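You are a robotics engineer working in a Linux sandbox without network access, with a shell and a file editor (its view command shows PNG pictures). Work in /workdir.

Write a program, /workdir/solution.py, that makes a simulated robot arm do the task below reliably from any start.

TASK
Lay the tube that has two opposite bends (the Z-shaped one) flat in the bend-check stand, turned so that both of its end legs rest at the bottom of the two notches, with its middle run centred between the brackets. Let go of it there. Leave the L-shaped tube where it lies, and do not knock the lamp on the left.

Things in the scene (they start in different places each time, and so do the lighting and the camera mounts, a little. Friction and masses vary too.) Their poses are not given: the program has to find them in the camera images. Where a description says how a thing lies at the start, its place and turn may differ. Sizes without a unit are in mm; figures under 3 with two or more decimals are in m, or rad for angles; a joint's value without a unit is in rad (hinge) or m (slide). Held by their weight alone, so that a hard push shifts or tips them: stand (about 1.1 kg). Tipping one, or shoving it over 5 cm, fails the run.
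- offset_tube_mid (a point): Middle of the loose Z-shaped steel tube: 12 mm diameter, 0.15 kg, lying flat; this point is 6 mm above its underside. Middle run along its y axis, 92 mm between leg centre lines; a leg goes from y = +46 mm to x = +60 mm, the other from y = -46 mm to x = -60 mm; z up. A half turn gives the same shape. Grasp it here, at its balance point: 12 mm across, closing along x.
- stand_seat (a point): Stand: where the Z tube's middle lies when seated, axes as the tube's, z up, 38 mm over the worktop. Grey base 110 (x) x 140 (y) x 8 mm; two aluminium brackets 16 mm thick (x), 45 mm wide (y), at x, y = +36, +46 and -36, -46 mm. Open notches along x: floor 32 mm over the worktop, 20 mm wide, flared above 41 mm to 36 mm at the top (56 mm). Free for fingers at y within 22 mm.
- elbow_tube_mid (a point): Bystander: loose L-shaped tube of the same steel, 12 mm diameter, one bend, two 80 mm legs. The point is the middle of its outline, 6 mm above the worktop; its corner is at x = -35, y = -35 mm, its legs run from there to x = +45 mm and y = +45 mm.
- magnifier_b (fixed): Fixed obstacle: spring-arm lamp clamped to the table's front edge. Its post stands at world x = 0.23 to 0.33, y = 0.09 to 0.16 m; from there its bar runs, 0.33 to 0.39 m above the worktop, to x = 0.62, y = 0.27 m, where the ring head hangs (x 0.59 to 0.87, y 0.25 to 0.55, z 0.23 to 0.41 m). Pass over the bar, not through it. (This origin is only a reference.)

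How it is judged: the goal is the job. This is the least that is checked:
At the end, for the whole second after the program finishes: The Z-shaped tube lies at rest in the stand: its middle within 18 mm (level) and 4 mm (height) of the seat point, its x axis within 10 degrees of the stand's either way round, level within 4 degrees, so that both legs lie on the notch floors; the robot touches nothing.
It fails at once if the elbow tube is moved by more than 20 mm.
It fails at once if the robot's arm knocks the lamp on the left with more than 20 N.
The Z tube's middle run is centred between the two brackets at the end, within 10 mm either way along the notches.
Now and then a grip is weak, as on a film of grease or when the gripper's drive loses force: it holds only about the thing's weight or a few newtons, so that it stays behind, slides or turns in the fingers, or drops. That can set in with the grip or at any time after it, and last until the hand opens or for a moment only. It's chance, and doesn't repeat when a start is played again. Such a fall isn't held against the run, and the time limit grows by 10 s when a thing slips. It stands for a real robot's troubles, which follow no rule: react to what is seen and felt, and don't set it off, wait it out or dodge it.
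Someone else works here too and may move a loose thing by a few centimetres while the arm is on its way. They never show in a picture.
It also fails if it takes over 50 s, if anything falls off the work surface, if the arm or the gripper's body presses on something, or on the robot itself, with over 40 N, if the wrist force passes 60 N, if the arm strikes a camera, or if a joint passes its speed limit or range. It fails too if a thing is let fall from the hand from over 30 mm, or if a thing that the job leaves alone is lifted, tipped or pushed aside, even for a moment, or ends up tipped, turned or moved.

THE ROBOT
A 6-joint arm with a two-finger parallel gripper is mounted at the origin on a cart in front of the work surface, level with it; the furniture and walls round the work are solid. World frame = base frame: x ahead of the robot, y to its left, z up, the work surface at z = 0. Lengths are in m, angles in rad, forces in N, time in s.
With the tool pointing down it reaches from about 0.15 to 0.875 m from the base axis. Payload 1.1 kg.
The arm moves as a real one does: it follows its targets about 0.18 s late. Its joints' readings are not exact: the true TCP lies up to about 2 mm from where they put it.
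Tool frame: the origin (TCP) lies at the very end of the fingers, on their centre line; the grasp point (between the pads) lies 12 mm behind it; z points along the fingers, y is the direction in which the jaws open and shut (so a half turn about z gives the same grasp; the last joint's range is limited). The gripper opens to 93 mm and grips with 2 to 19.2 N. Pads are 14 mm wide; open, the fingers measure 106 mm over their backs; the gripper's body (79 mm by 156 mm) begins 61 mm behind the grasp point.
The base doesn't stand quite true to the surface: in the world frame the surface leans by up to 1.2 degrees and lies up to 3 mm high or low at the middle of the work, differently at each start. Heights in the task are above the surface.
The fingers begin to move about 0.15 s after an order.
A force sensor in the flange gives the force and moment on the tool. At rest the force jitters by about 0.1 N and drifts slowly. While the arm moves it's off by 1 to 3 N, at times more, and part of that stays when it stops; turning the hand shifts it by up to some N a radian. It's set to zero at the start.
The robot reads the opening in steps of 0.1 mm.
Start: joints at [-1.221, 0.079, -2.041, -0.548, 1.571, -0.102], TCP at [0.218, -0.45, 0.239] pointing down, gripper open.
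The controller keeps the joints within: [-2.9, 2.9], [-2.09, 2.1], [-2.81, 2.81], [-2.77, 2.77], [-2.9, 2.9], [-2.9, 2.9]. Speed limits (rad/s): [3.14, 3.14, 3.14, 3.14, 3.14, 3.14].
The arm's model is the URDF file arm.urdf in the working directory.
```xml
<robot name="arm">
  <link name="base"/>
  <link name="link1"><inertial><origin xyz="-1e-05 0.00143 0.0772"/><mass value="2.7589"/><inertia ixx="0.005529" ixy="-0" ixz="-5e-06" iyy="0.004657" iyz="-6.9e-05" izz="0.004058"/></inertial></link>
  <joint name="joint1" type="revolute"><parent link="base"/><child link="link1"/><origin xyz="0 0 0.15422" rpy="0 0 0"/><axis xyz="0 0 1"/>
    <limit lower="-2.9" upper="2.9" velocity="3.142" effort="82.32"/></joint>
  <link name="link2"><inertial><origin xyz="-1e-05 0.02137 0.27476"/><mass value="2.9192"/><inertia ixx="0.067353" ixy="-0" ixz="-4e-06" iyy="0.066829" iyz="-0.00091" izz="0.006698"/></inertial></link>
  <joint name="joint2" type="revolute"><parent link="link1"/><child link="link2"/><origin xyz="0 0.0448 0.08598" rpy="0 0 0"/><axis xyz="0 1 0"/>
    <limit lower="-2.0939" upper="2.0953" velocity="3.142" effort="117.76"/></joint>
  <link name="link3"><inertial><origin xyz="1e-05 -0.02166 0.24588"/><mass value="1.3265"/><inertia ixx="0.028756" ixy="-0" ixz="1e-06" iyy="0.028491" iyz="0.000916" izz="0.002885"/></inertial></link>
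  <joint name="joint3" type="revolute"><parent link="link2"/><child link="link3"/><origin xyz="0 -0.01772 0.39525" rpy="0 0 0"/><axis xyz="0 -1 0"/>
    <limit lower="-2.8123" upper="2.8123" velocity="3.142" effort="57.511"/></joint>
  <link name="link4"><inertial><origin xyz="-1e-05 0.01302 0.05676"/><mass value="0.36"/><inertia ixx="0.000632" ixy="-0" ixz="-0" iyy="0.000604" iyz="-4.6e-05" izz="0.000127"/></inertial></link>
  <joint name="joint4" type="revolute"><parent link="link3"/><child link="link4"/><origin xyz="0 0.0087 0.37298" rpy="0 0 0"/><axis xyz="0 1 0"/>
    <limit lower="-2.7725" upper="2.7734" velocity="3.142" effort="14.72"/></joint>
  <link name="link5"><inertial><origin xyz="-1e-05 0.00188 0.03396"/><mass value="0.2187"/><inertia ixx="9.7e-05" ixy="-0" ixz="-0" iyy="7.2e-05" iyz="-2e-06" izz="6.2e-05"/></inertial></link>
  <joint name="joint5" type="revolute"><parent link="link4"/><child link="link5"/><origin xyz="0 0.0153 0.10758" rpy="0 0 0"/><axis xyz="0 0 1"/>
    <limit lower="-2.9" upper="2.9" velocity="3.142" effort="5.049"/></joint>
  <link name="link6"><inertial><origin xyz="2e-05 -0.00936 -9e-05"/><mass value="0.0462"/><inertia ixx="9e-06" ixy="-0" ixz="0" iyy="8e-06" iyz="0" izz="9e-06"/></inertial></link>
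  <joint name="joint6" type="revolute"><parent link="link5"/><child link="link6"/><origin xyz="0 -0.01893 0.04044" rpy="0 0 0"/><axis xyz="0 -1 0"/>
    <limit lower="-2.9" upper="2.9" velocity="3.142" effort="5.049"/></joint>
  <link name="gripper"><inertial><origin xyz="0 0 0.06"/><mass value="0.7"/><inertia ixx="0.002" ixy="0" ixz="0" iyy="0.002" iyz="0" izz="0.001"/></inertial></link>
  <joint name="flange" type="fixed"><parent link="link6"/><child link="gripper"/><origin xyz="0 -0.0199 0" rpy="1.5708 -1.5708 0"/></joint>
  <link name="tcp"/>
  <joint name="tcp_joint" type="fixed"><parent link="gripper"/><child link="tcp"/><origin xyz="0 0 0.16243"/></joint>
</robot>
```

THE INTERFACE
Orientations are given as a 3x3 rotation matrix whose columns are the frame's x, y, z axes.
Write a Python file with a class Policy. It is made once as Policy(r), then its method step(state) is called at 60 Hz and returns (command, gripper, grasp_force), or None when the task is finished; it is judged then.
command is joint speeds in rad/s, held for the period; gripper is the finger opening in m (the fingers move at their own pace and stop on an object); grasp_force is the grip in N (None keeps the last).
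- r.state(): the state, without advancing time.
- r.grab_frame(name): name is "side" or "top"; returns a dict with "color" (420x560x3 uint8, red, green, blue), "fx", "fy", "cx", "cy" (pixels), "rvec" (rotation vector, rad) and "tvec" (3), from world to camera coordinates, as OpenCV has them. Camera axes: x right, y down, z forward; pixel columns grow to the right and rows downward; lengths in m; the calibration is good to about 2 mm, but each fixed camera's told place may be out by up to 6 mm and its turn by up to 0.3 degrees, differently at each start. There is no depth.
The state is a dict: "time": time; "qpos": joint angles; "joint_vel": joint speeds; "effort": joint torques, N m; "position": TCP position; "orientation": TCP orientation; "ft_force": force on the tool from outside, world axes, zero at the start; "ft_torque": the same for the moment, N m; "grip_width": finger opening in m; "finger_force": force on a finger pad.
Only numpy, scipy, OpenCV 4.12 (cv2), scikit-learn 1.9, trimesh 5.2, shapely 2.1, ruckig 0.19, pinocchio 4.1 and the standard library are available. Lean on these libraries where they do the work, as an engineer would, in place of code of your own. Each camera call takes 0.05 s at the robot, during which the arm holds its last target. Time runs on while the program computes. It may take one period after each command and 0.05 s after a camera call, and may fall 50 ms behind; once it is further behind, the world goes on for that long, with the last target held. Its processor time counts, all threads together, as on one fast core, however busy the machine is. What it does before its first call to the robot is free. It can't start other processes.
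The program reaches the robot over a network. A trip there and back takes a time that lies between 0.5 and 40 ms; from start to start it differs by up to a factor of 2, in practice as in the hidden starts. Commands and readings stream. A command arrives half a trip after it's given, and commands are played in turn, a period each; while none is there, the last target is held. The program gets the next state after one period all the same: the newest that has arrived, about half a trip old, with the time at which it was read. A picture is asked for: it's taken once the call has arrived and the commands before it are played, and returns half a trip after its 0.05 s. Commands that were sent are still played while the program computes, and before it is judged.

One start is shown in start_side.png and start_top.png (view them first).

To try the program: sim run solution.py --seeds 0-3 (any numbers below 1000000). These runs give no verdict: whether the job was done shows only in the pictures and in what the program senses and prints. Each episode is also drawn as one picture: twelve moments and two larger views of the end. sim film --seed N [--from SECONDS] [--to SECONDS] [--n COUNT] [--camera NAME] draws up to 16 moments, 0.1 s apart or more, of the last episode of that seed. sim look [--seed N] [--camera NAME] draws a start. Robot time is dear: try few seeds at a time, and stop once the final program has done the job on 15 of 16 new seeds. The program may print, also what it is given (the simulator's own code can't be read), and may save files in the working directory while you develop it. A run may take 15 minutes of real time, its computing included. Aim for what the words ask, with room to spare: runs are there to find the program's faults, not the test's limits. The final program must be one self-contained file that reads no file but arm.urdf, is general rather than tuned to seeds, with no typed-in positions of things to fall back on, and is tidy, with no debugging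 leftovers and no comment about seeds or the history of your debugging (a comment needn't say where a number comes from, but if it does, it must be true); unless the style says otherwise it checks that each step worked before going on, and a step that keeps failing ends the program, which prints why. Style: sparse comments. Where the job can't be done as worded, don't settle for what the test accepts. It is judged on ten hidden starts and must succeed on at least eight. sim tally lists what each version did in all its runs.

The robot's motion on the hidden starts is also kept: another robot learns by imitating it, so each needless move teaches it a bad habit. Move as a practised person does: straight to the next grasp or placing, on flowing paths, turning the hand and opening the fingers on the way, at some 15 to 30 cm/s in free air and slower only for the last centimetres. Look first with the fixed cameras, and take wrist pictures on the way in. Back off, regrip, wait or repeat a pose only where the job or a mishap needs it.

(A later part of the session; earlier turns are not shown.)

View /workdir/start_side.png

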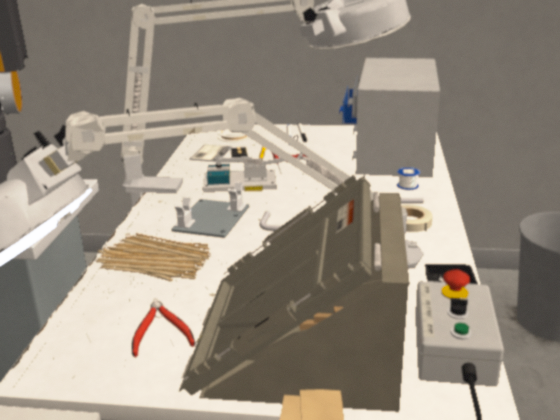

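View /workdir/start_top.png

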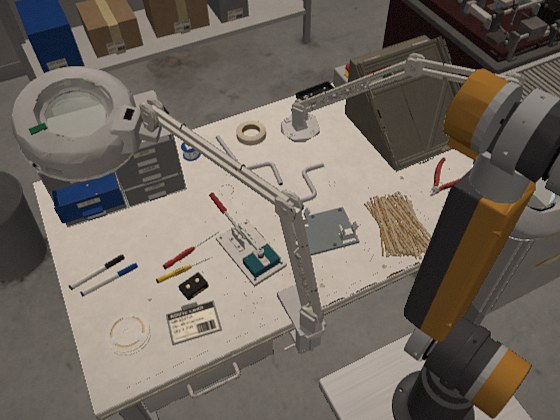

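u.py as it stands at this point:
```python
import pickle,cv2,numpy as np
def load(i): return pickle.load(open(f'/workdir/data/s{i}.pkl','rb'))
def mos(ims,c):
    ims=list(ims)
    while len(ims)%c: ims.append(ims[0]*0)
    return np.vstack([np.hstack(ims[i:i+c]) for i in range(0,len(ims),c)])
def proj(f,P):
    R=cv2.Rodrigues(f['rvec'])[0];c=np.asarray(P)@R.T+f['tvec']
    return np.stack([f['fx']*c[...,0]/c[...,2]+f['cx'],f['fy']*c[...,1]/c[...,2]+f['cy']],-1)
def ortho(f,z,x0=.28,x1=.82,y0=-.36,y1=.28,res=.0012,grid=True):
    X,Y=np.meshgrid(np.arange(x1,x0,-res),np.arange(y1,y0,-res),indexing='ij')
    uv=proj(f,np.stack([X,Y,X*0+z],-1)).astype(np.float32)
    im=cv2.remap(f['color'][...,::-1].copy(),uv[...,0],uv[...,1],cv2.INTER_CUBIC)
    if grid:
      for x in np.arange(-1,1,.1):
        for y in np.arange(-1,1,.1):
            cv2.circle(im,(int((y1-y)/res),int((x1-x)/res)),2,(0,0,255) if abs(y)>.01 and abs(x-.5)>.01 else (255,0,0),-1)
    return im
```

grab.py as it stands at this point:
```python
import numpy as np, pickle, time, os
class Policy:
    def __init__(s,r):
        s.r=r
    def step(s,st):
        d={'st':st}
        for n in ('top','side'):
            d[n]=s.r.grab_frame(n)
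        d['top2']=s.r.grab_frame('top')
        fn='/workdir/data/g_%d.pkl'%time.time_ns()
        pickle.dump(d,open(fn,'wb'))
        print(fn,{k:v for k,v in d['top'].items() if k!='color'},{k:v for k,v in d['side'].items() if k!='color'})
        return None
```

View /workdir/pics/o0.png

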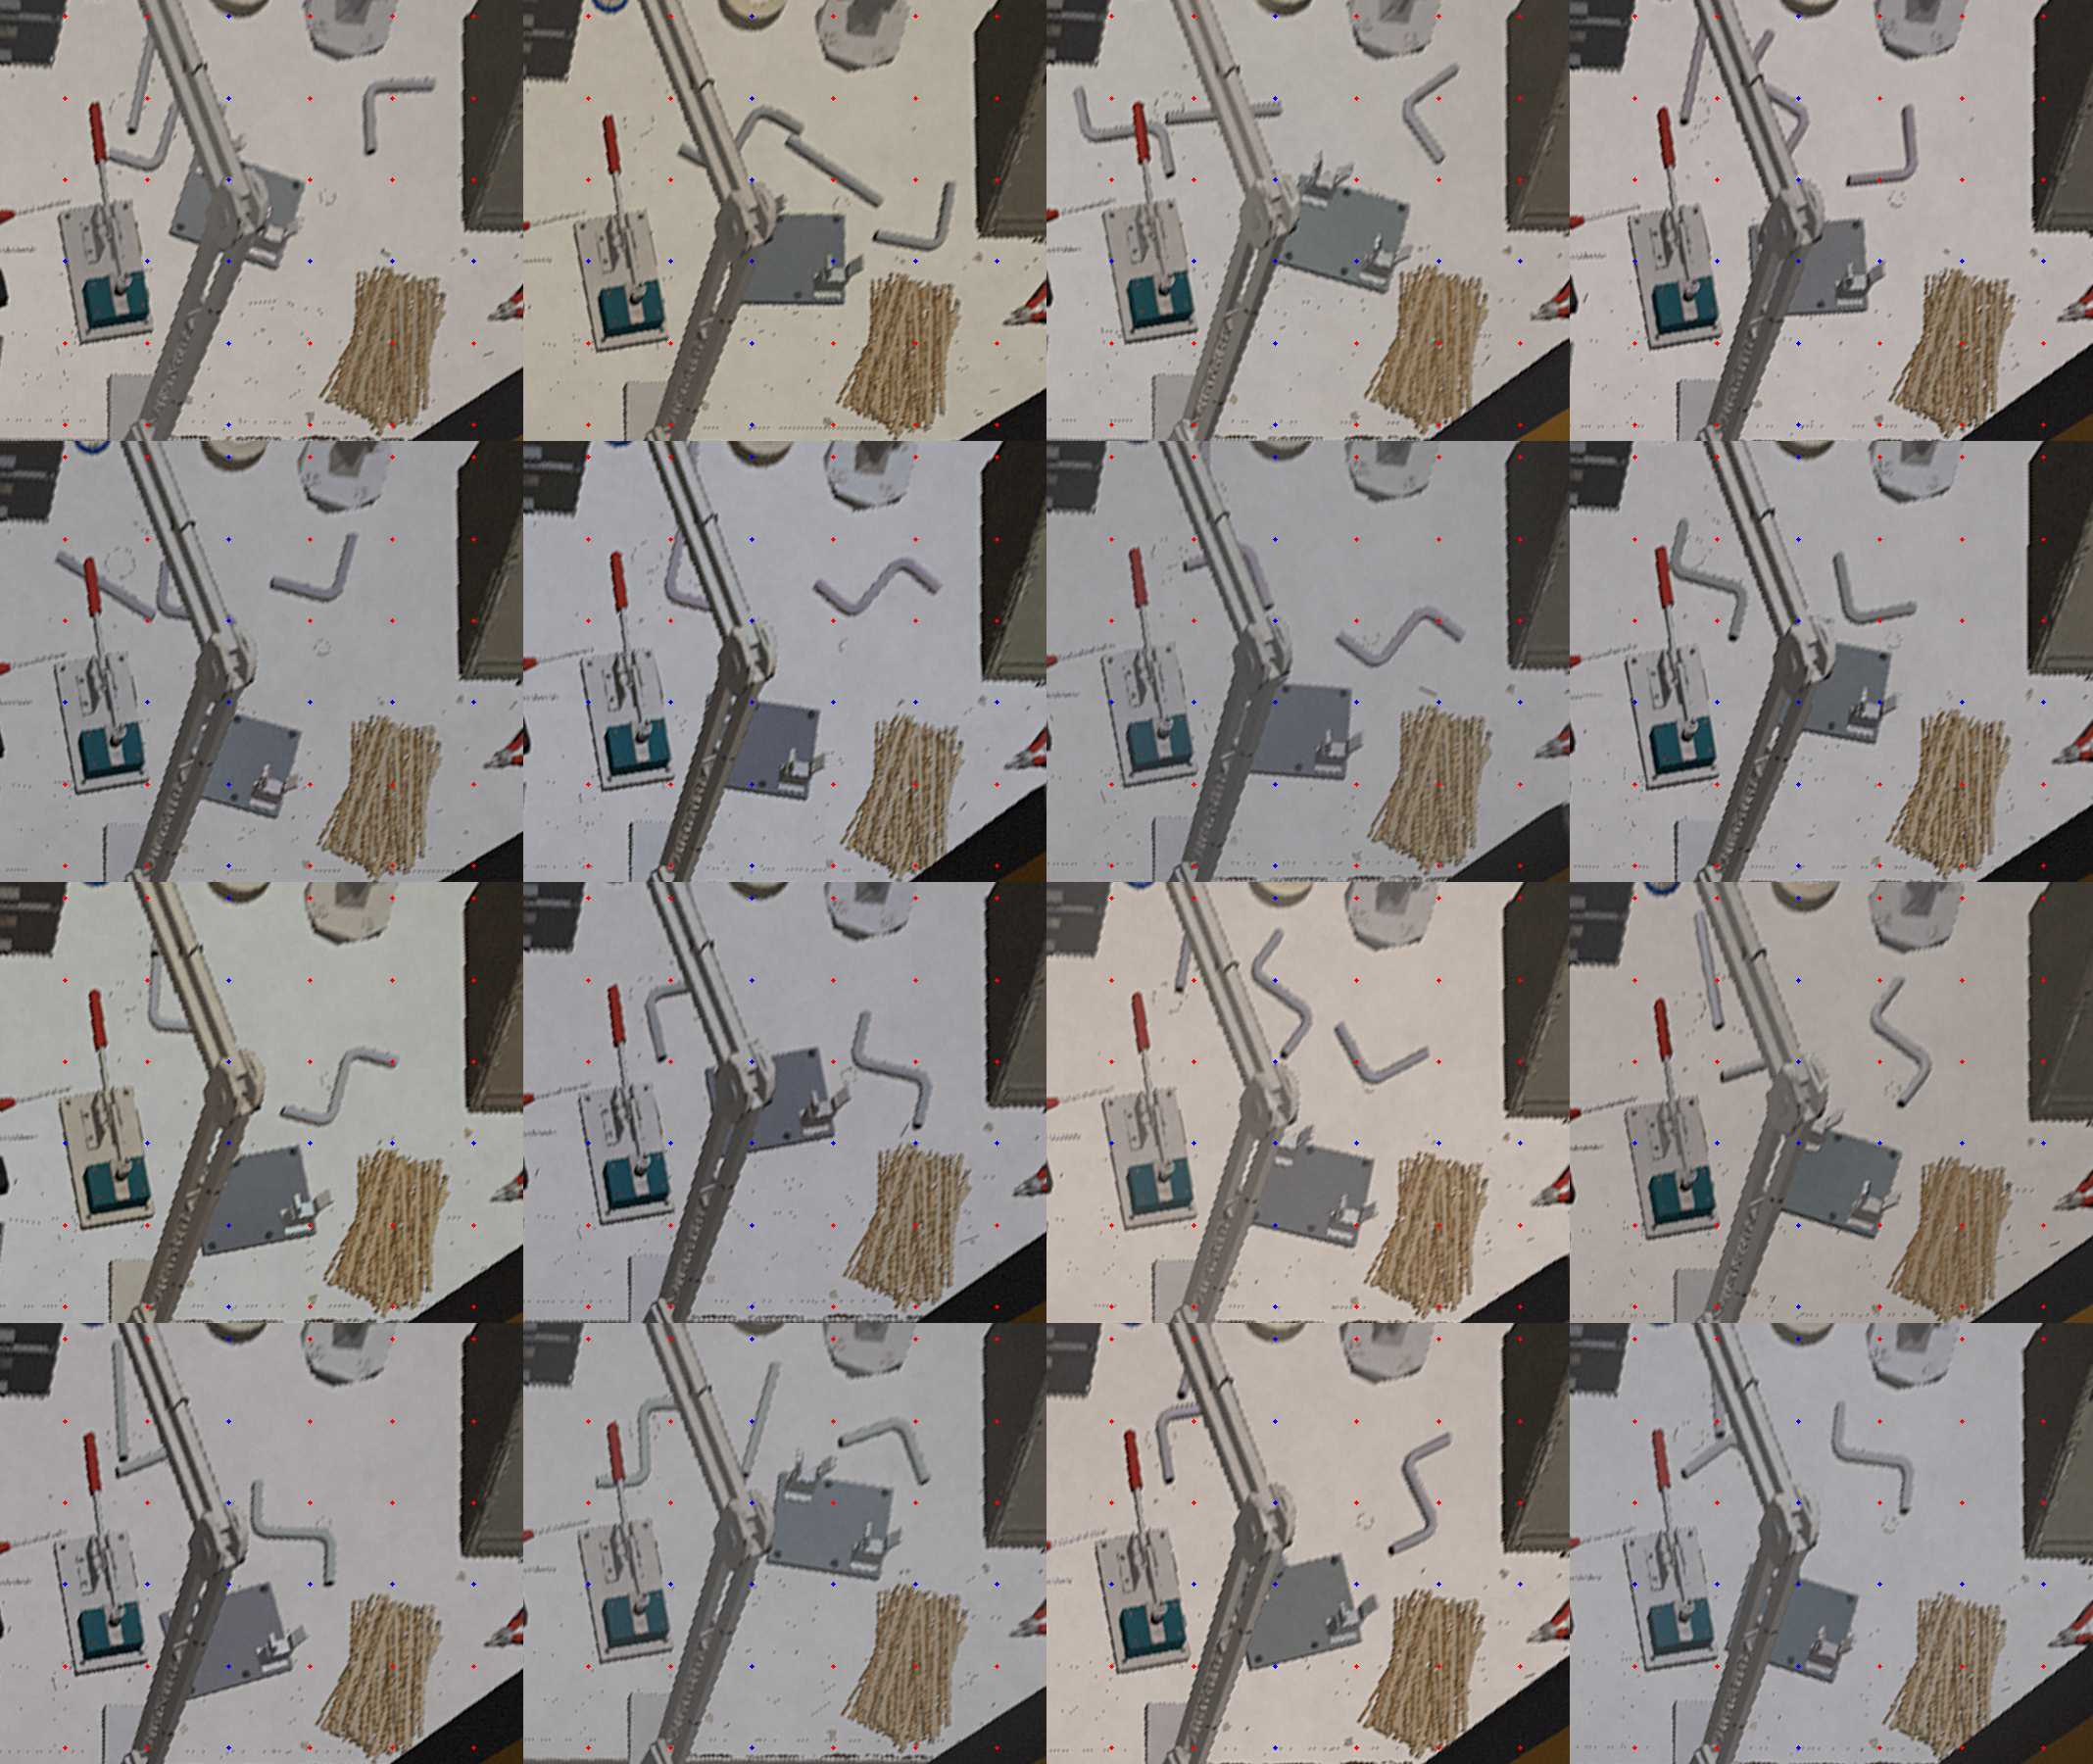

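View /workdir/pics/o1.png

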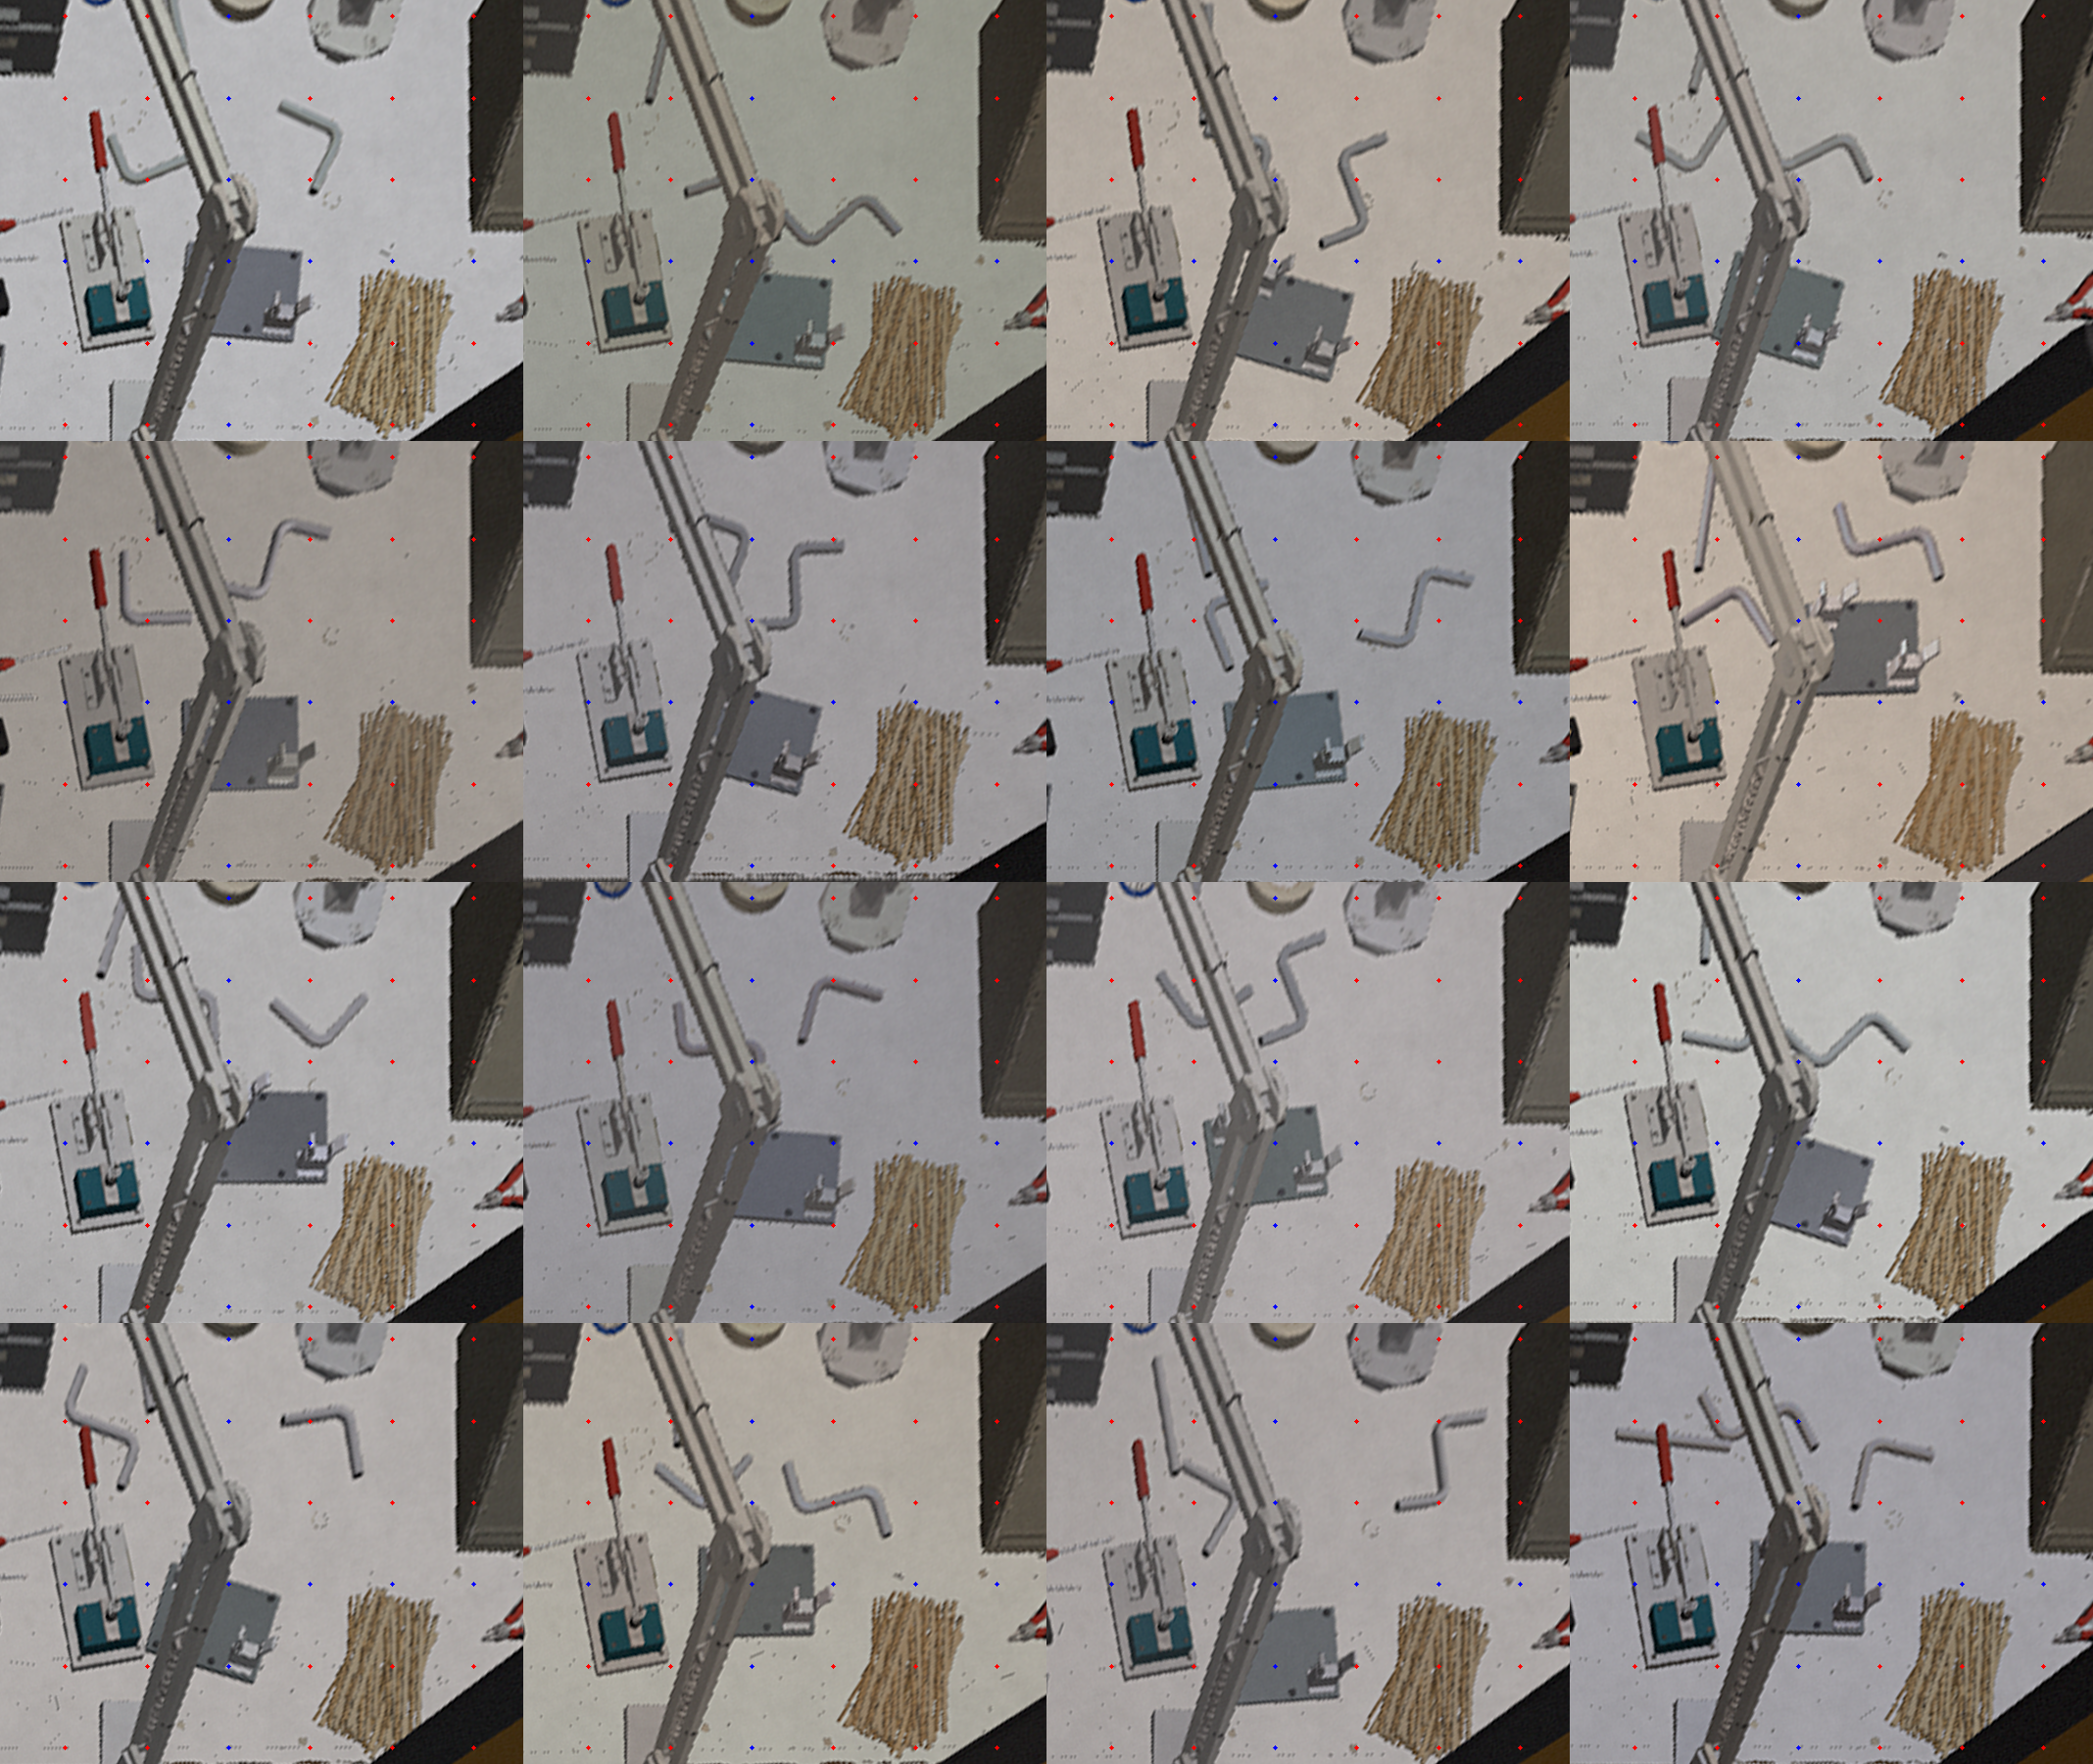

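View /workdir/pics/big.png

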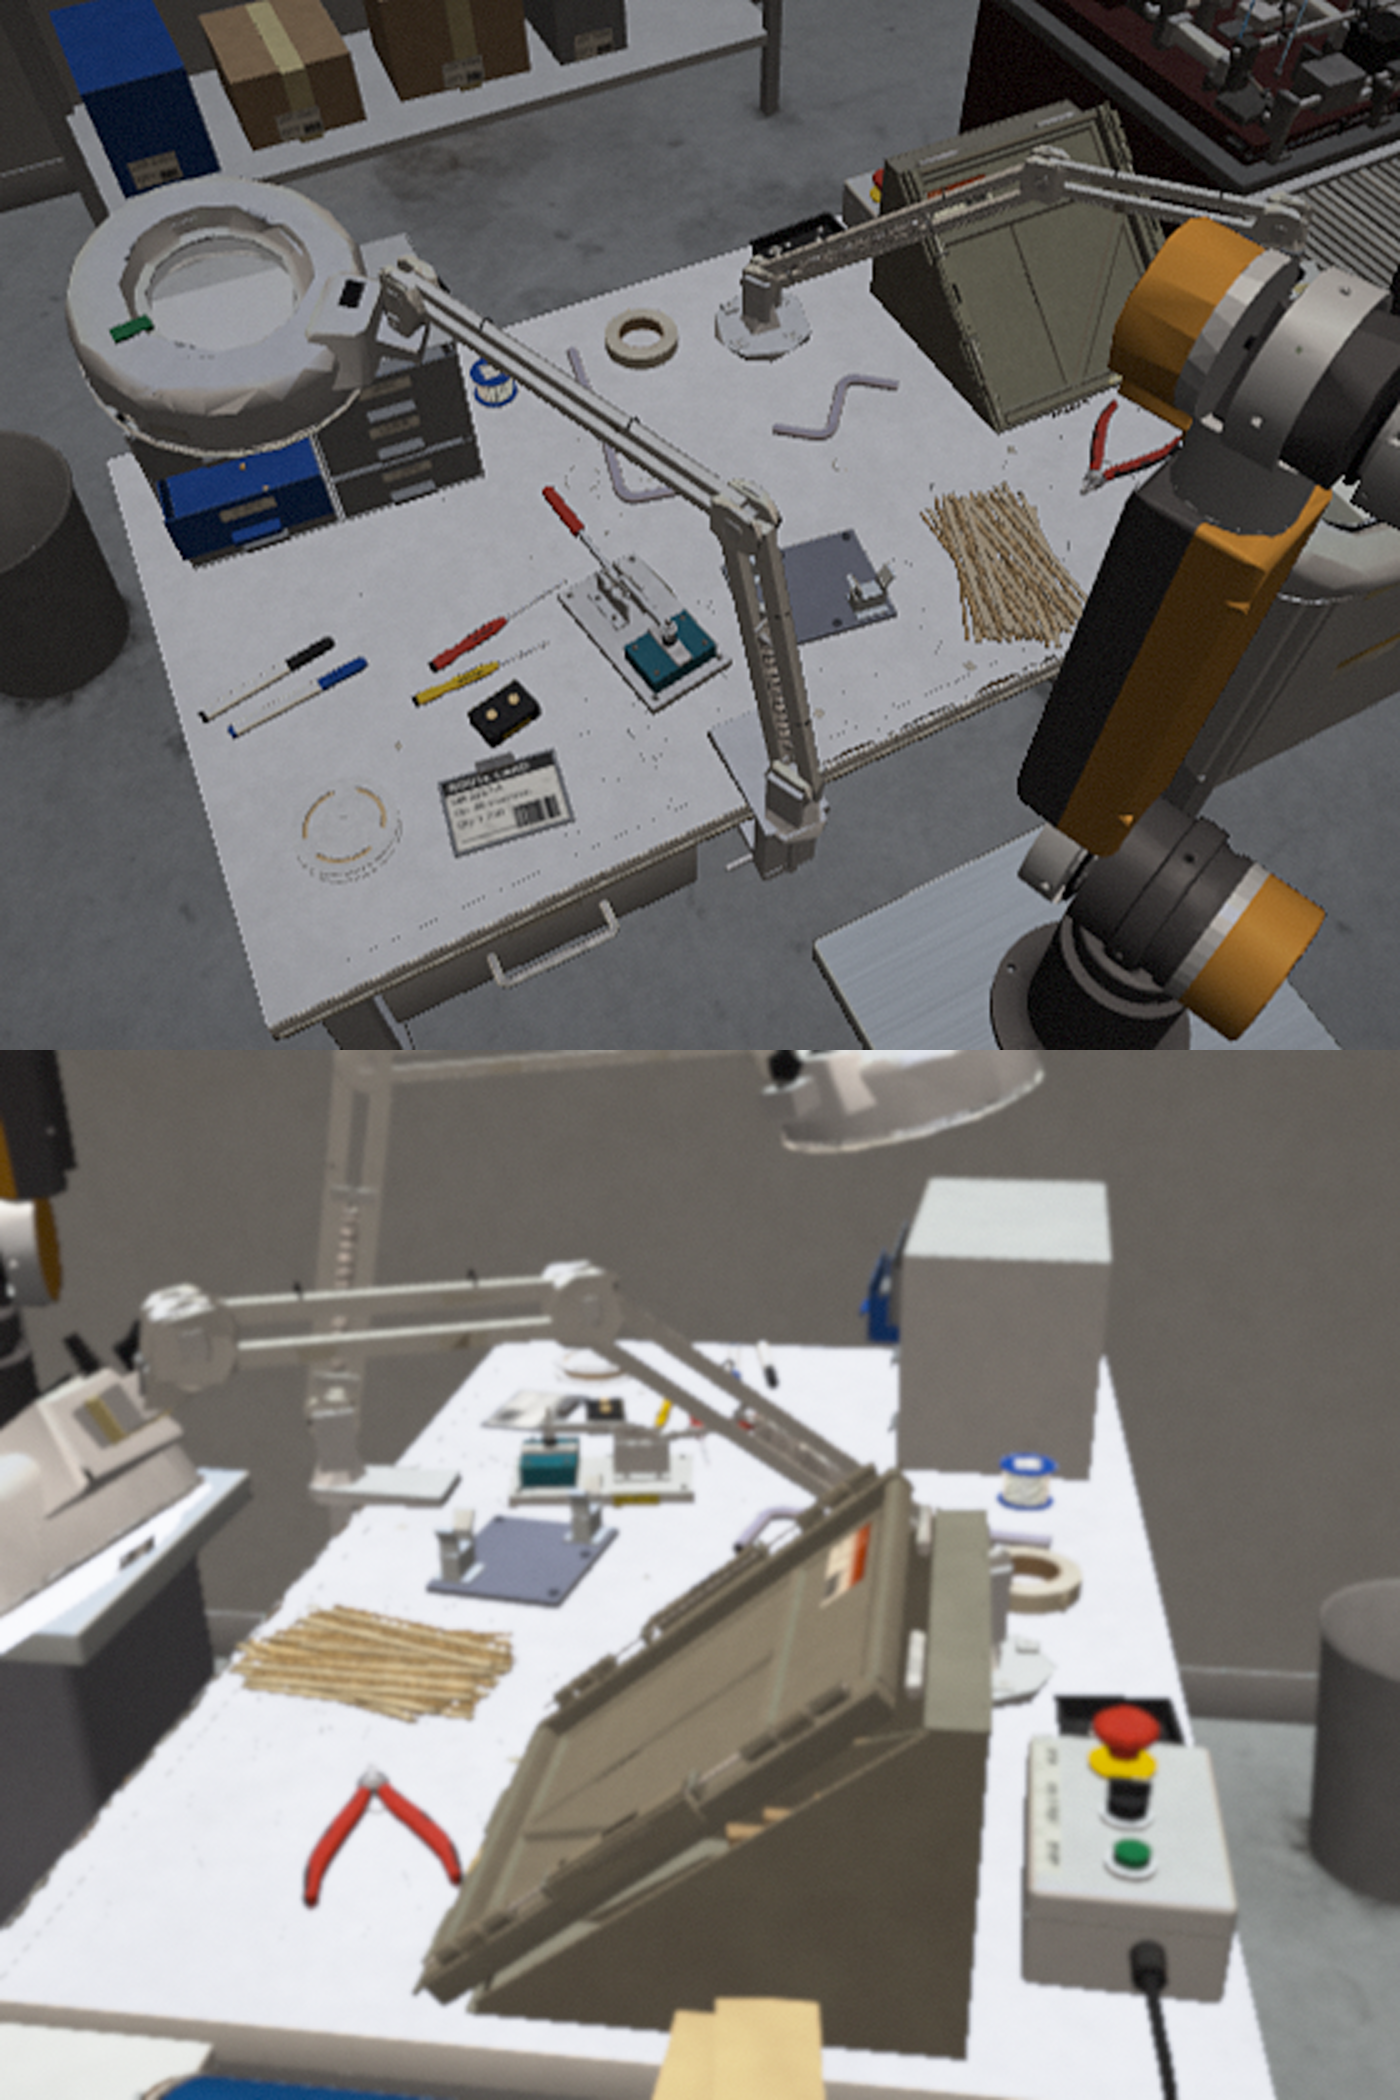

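```bash
cd /workdir; cat >> u.py <<'E'
def ray(f,uv):
    R=cv2.Rodrigues(f['rvec'])[0];o=-R.T@f['tvec'];d=R.T@np.array([(uv[0]-f['cx'])/f['fx'],(uv[1]-f['cy'])/f['fy'],1]);return o,d/np.linalg.norm(d)
def tri(rays):
    A=sum(np.eye(3)-np.outer(d,d) for o,d in rays);b=sum((np.eye(3)-np.outer(d,d))@o for o,d in rays)
    p=np.linalg.solve(A,b);return p,max(np.linalg.norm(np.cross(p-o,d)) for o,d in rays)
def onz(f,uv,z):
    o,d=ray(f,uv);return o+d*(z-o[2])/d[2]
E
python - <<'E'
from u import *
np.set_printoptions(precision=3,suppress=True)
d=load(5)
for n,a,b in [('elbow',(1043,175),(583,255)),('j2',(1290,225),(188,288)),('boxtop',(885,160),(900,425)),('Lelbow',(745,510),(360,10)),('teal',(670,645),(548,395)),('clampmid',(610,580),(640,380))]:
    print(n,tri([ray(d['top'],np.array(a)/2.5-.3),ray(d['side'],np.array(b)/2.5-.3)]))
for n,a in [('base',(762,330)),('box',(1000,430)),('box',(870,290)),('cab',(482,475)),('tape',(640,340)),('clamp',(560,595)),('clamp',(635,552)),('clamp',(730,662))]:print(n,onz(d['top'],np.array(a)/2.5,0))
for z in (0.03,.05,.07,.09,.11):
    p=onz(d['top'],np.array((548,490))/2.5,z);print(z,p,proj(d['side'],p)*2.5+[0,1050])
print(proj(d['side'],d['st']['position']),proj(d['top'],d['st']['position']))
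ims=[]
for i in (5,2,3,7):
    ims.append(cv2.resize(load(i)['side']['color'][110:220,190:340,::-1],None,fx=6,fy=6,interpolation=cv2.INTER_CUBIC))
cv2.imwrite('pics/a.png',mos(ims,2))
E
sim film --seed 5 --n 2
```

View /workdir/pics/a.png

```text
elbow (array([ 0.574, -0.309,  0.296]), np.float64(0.001765793585258731))
j2 (array([ 0.405, -0.436,  0.309]), np.float64(0.003486589619594483))
boxtop (array([ 0.754, -0.272,  0.199]), np.float64(0.009545076258836757))
Lelbow (array([0.3  , 0.137, 0.368]), np.float64(0.001824254141110262))
teal (array([0.43 , 0.148, 0.043]), np.float64(0.0016174105867317675))
clampmid (array([0.511, 0.168, 0.054]), np.float64(0.0010494270446798207))
base [ 0.788 -0.143  0.   ]
box [ 0.534 -0.292  0.   ]
box [ 0.788 -0.286  0.   ]
cab [0.735 0.218 0.   ]
tape [ 0.84  -0.013  0.   ]
clamp [0.555 0.206 0.   ]
clamp [0.568 0.119 0.   ]
clamp [0.411 0.095 0.   ]
0.03 [0.658 0.171 0.03 ] [ 809.769 1460.166]
0.05 [0.642 0.176 0.05 ] [ 791.378 1435.93 ]
0.07 [0.625 0.18  0.07 ] [ 772.934 1411.626]
0.09 [0.609 0.184 0.09 ] [ 754.438 1387.254]
0.11 [0.592 0.189 0.11 ] [ 735.89  1362.812]
[-62.435 168.837] [572.619 167.064]
picture: /workdir/pics/part_0_5.png
```

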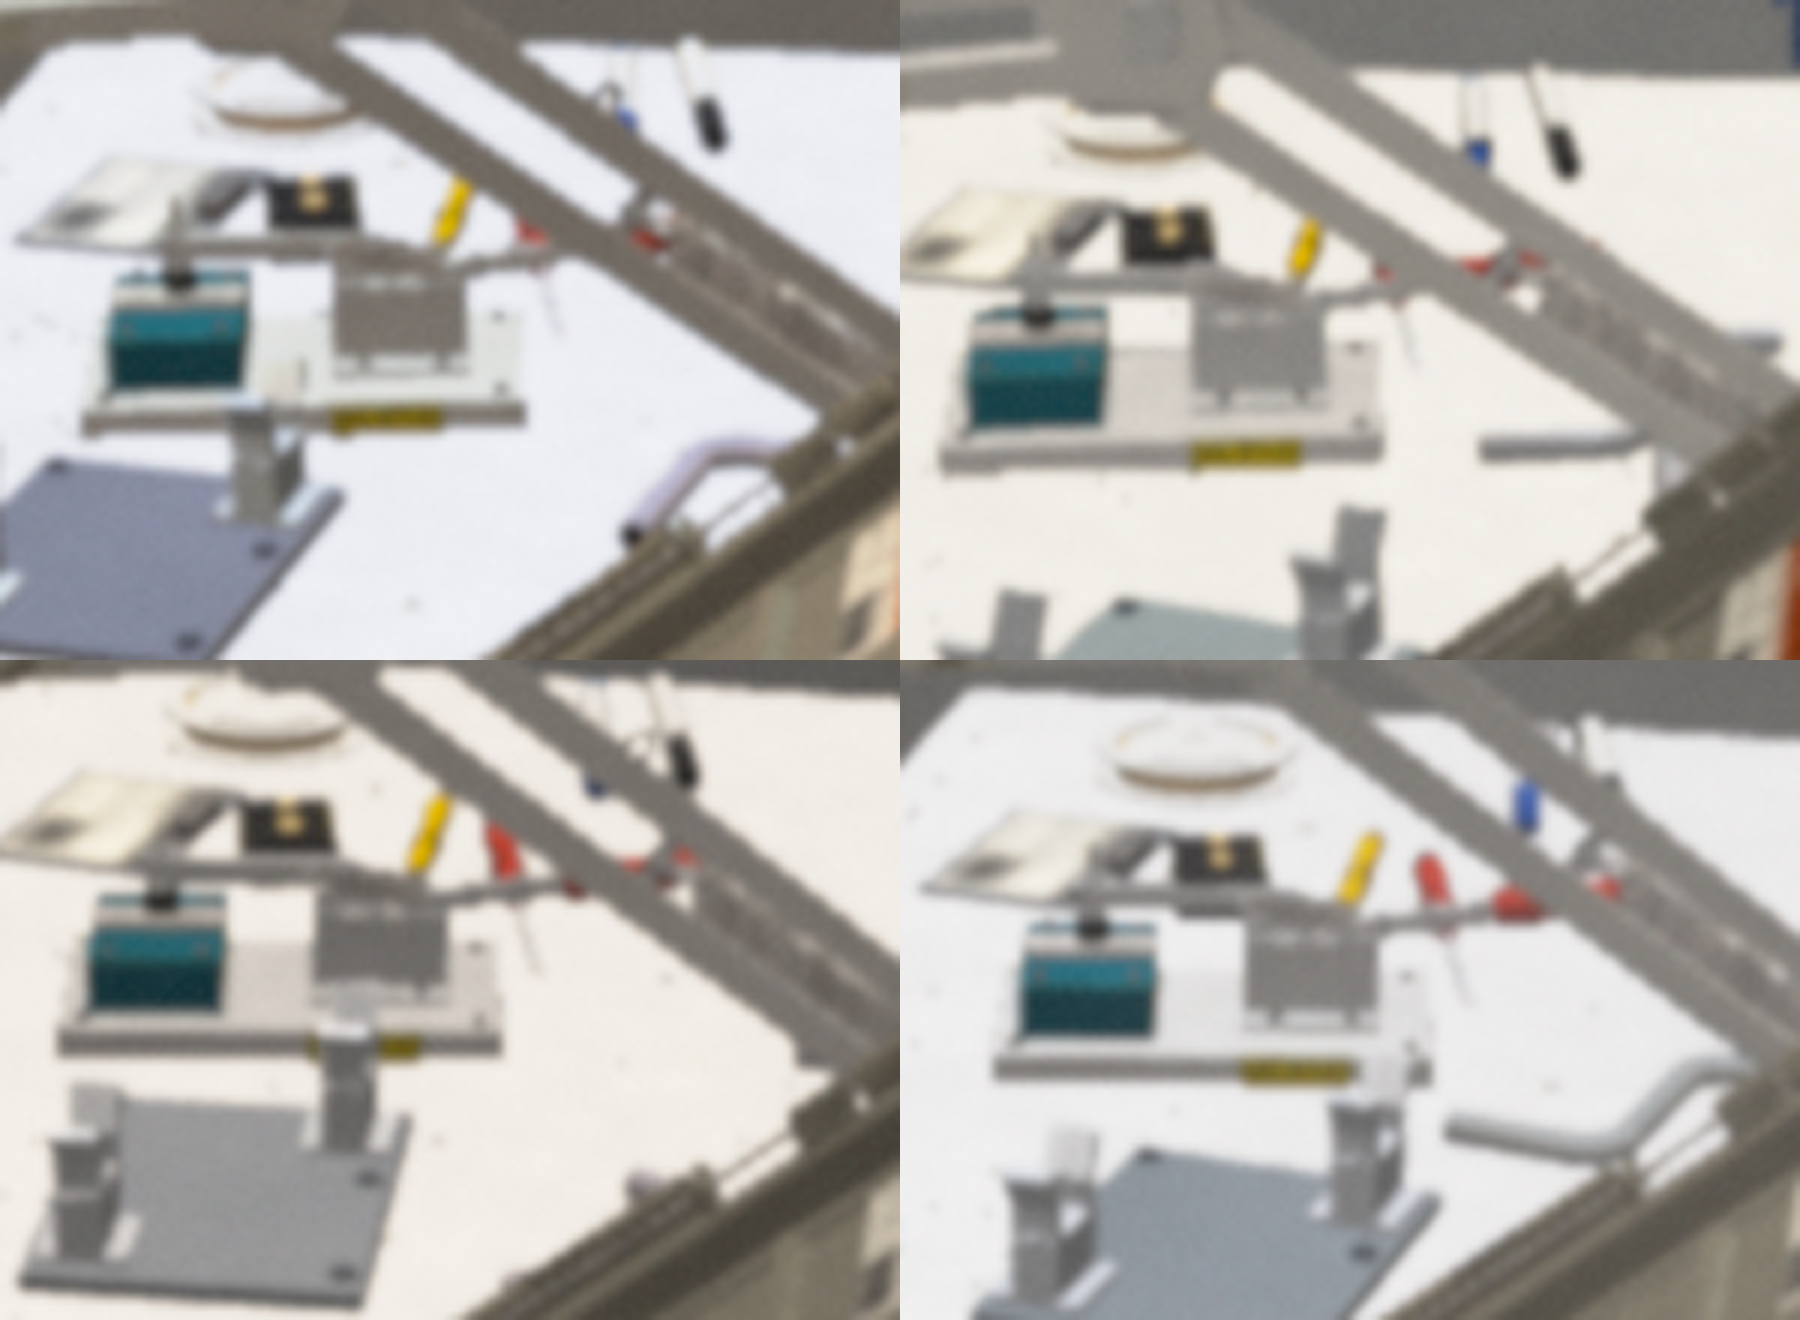

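```bash
cd /workdir; ls -la pics; sim run grab.py --seeds 30 --film | cut -c1-200; ls pics
```

View /workdir/pics/part_0_5.png

```text
total 23264
drwxr-xr-x 2 agent agent    4096 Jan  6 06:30 .
drwxr-xr-x 4 agent agent    4096 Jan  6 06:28 ..
-rw-r--r-- 1 agent agent 1859968 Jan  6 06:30 a.png
-rw-r--r-- 1 agent agent 3379031 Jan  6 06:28 big.png
-rw-r--r-- 1 agent agent 2213420 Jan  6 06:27 full.png
-rw-r--r-- 1 agent agent  307310 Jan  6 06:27 look_1.png
-rw-r--r-- 1 agent agent 5683786 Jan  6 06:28 o0.png
-rw-r--r-- 1 agent agent 5622640 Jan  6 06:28 o1.png
-rw-r--r-- 1 agent agent  252371 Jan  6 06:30 part_0_5.png
-rw-r--r-- 1 agent agent 1979944 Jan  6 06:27 side.png
-rw-r--r-- 1 agent agent 2495414 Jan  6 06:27 top.png
seed 30: ran (1.47 s)
  peaks (forces smoothed over 0.04 s; joint_speed as a share of its limit): {'wrist_N': 0.01, 'joint_speed': 0.0}
  printed:
    /workdir/data/g_1799217043958016747.pkl {'fx': 521.7372904224122, 'fy': 521.7372904224122, 'cx': 281.29025085394085, 'cy': 209.9458212055237, 'rvec': array([ 1.43883779, -2.24452975,  0.81642403])
1 run
a.png
big.png
full.png
look_1.png
o0.png
o1.png
part_0_5.png
side.png
top.png
```

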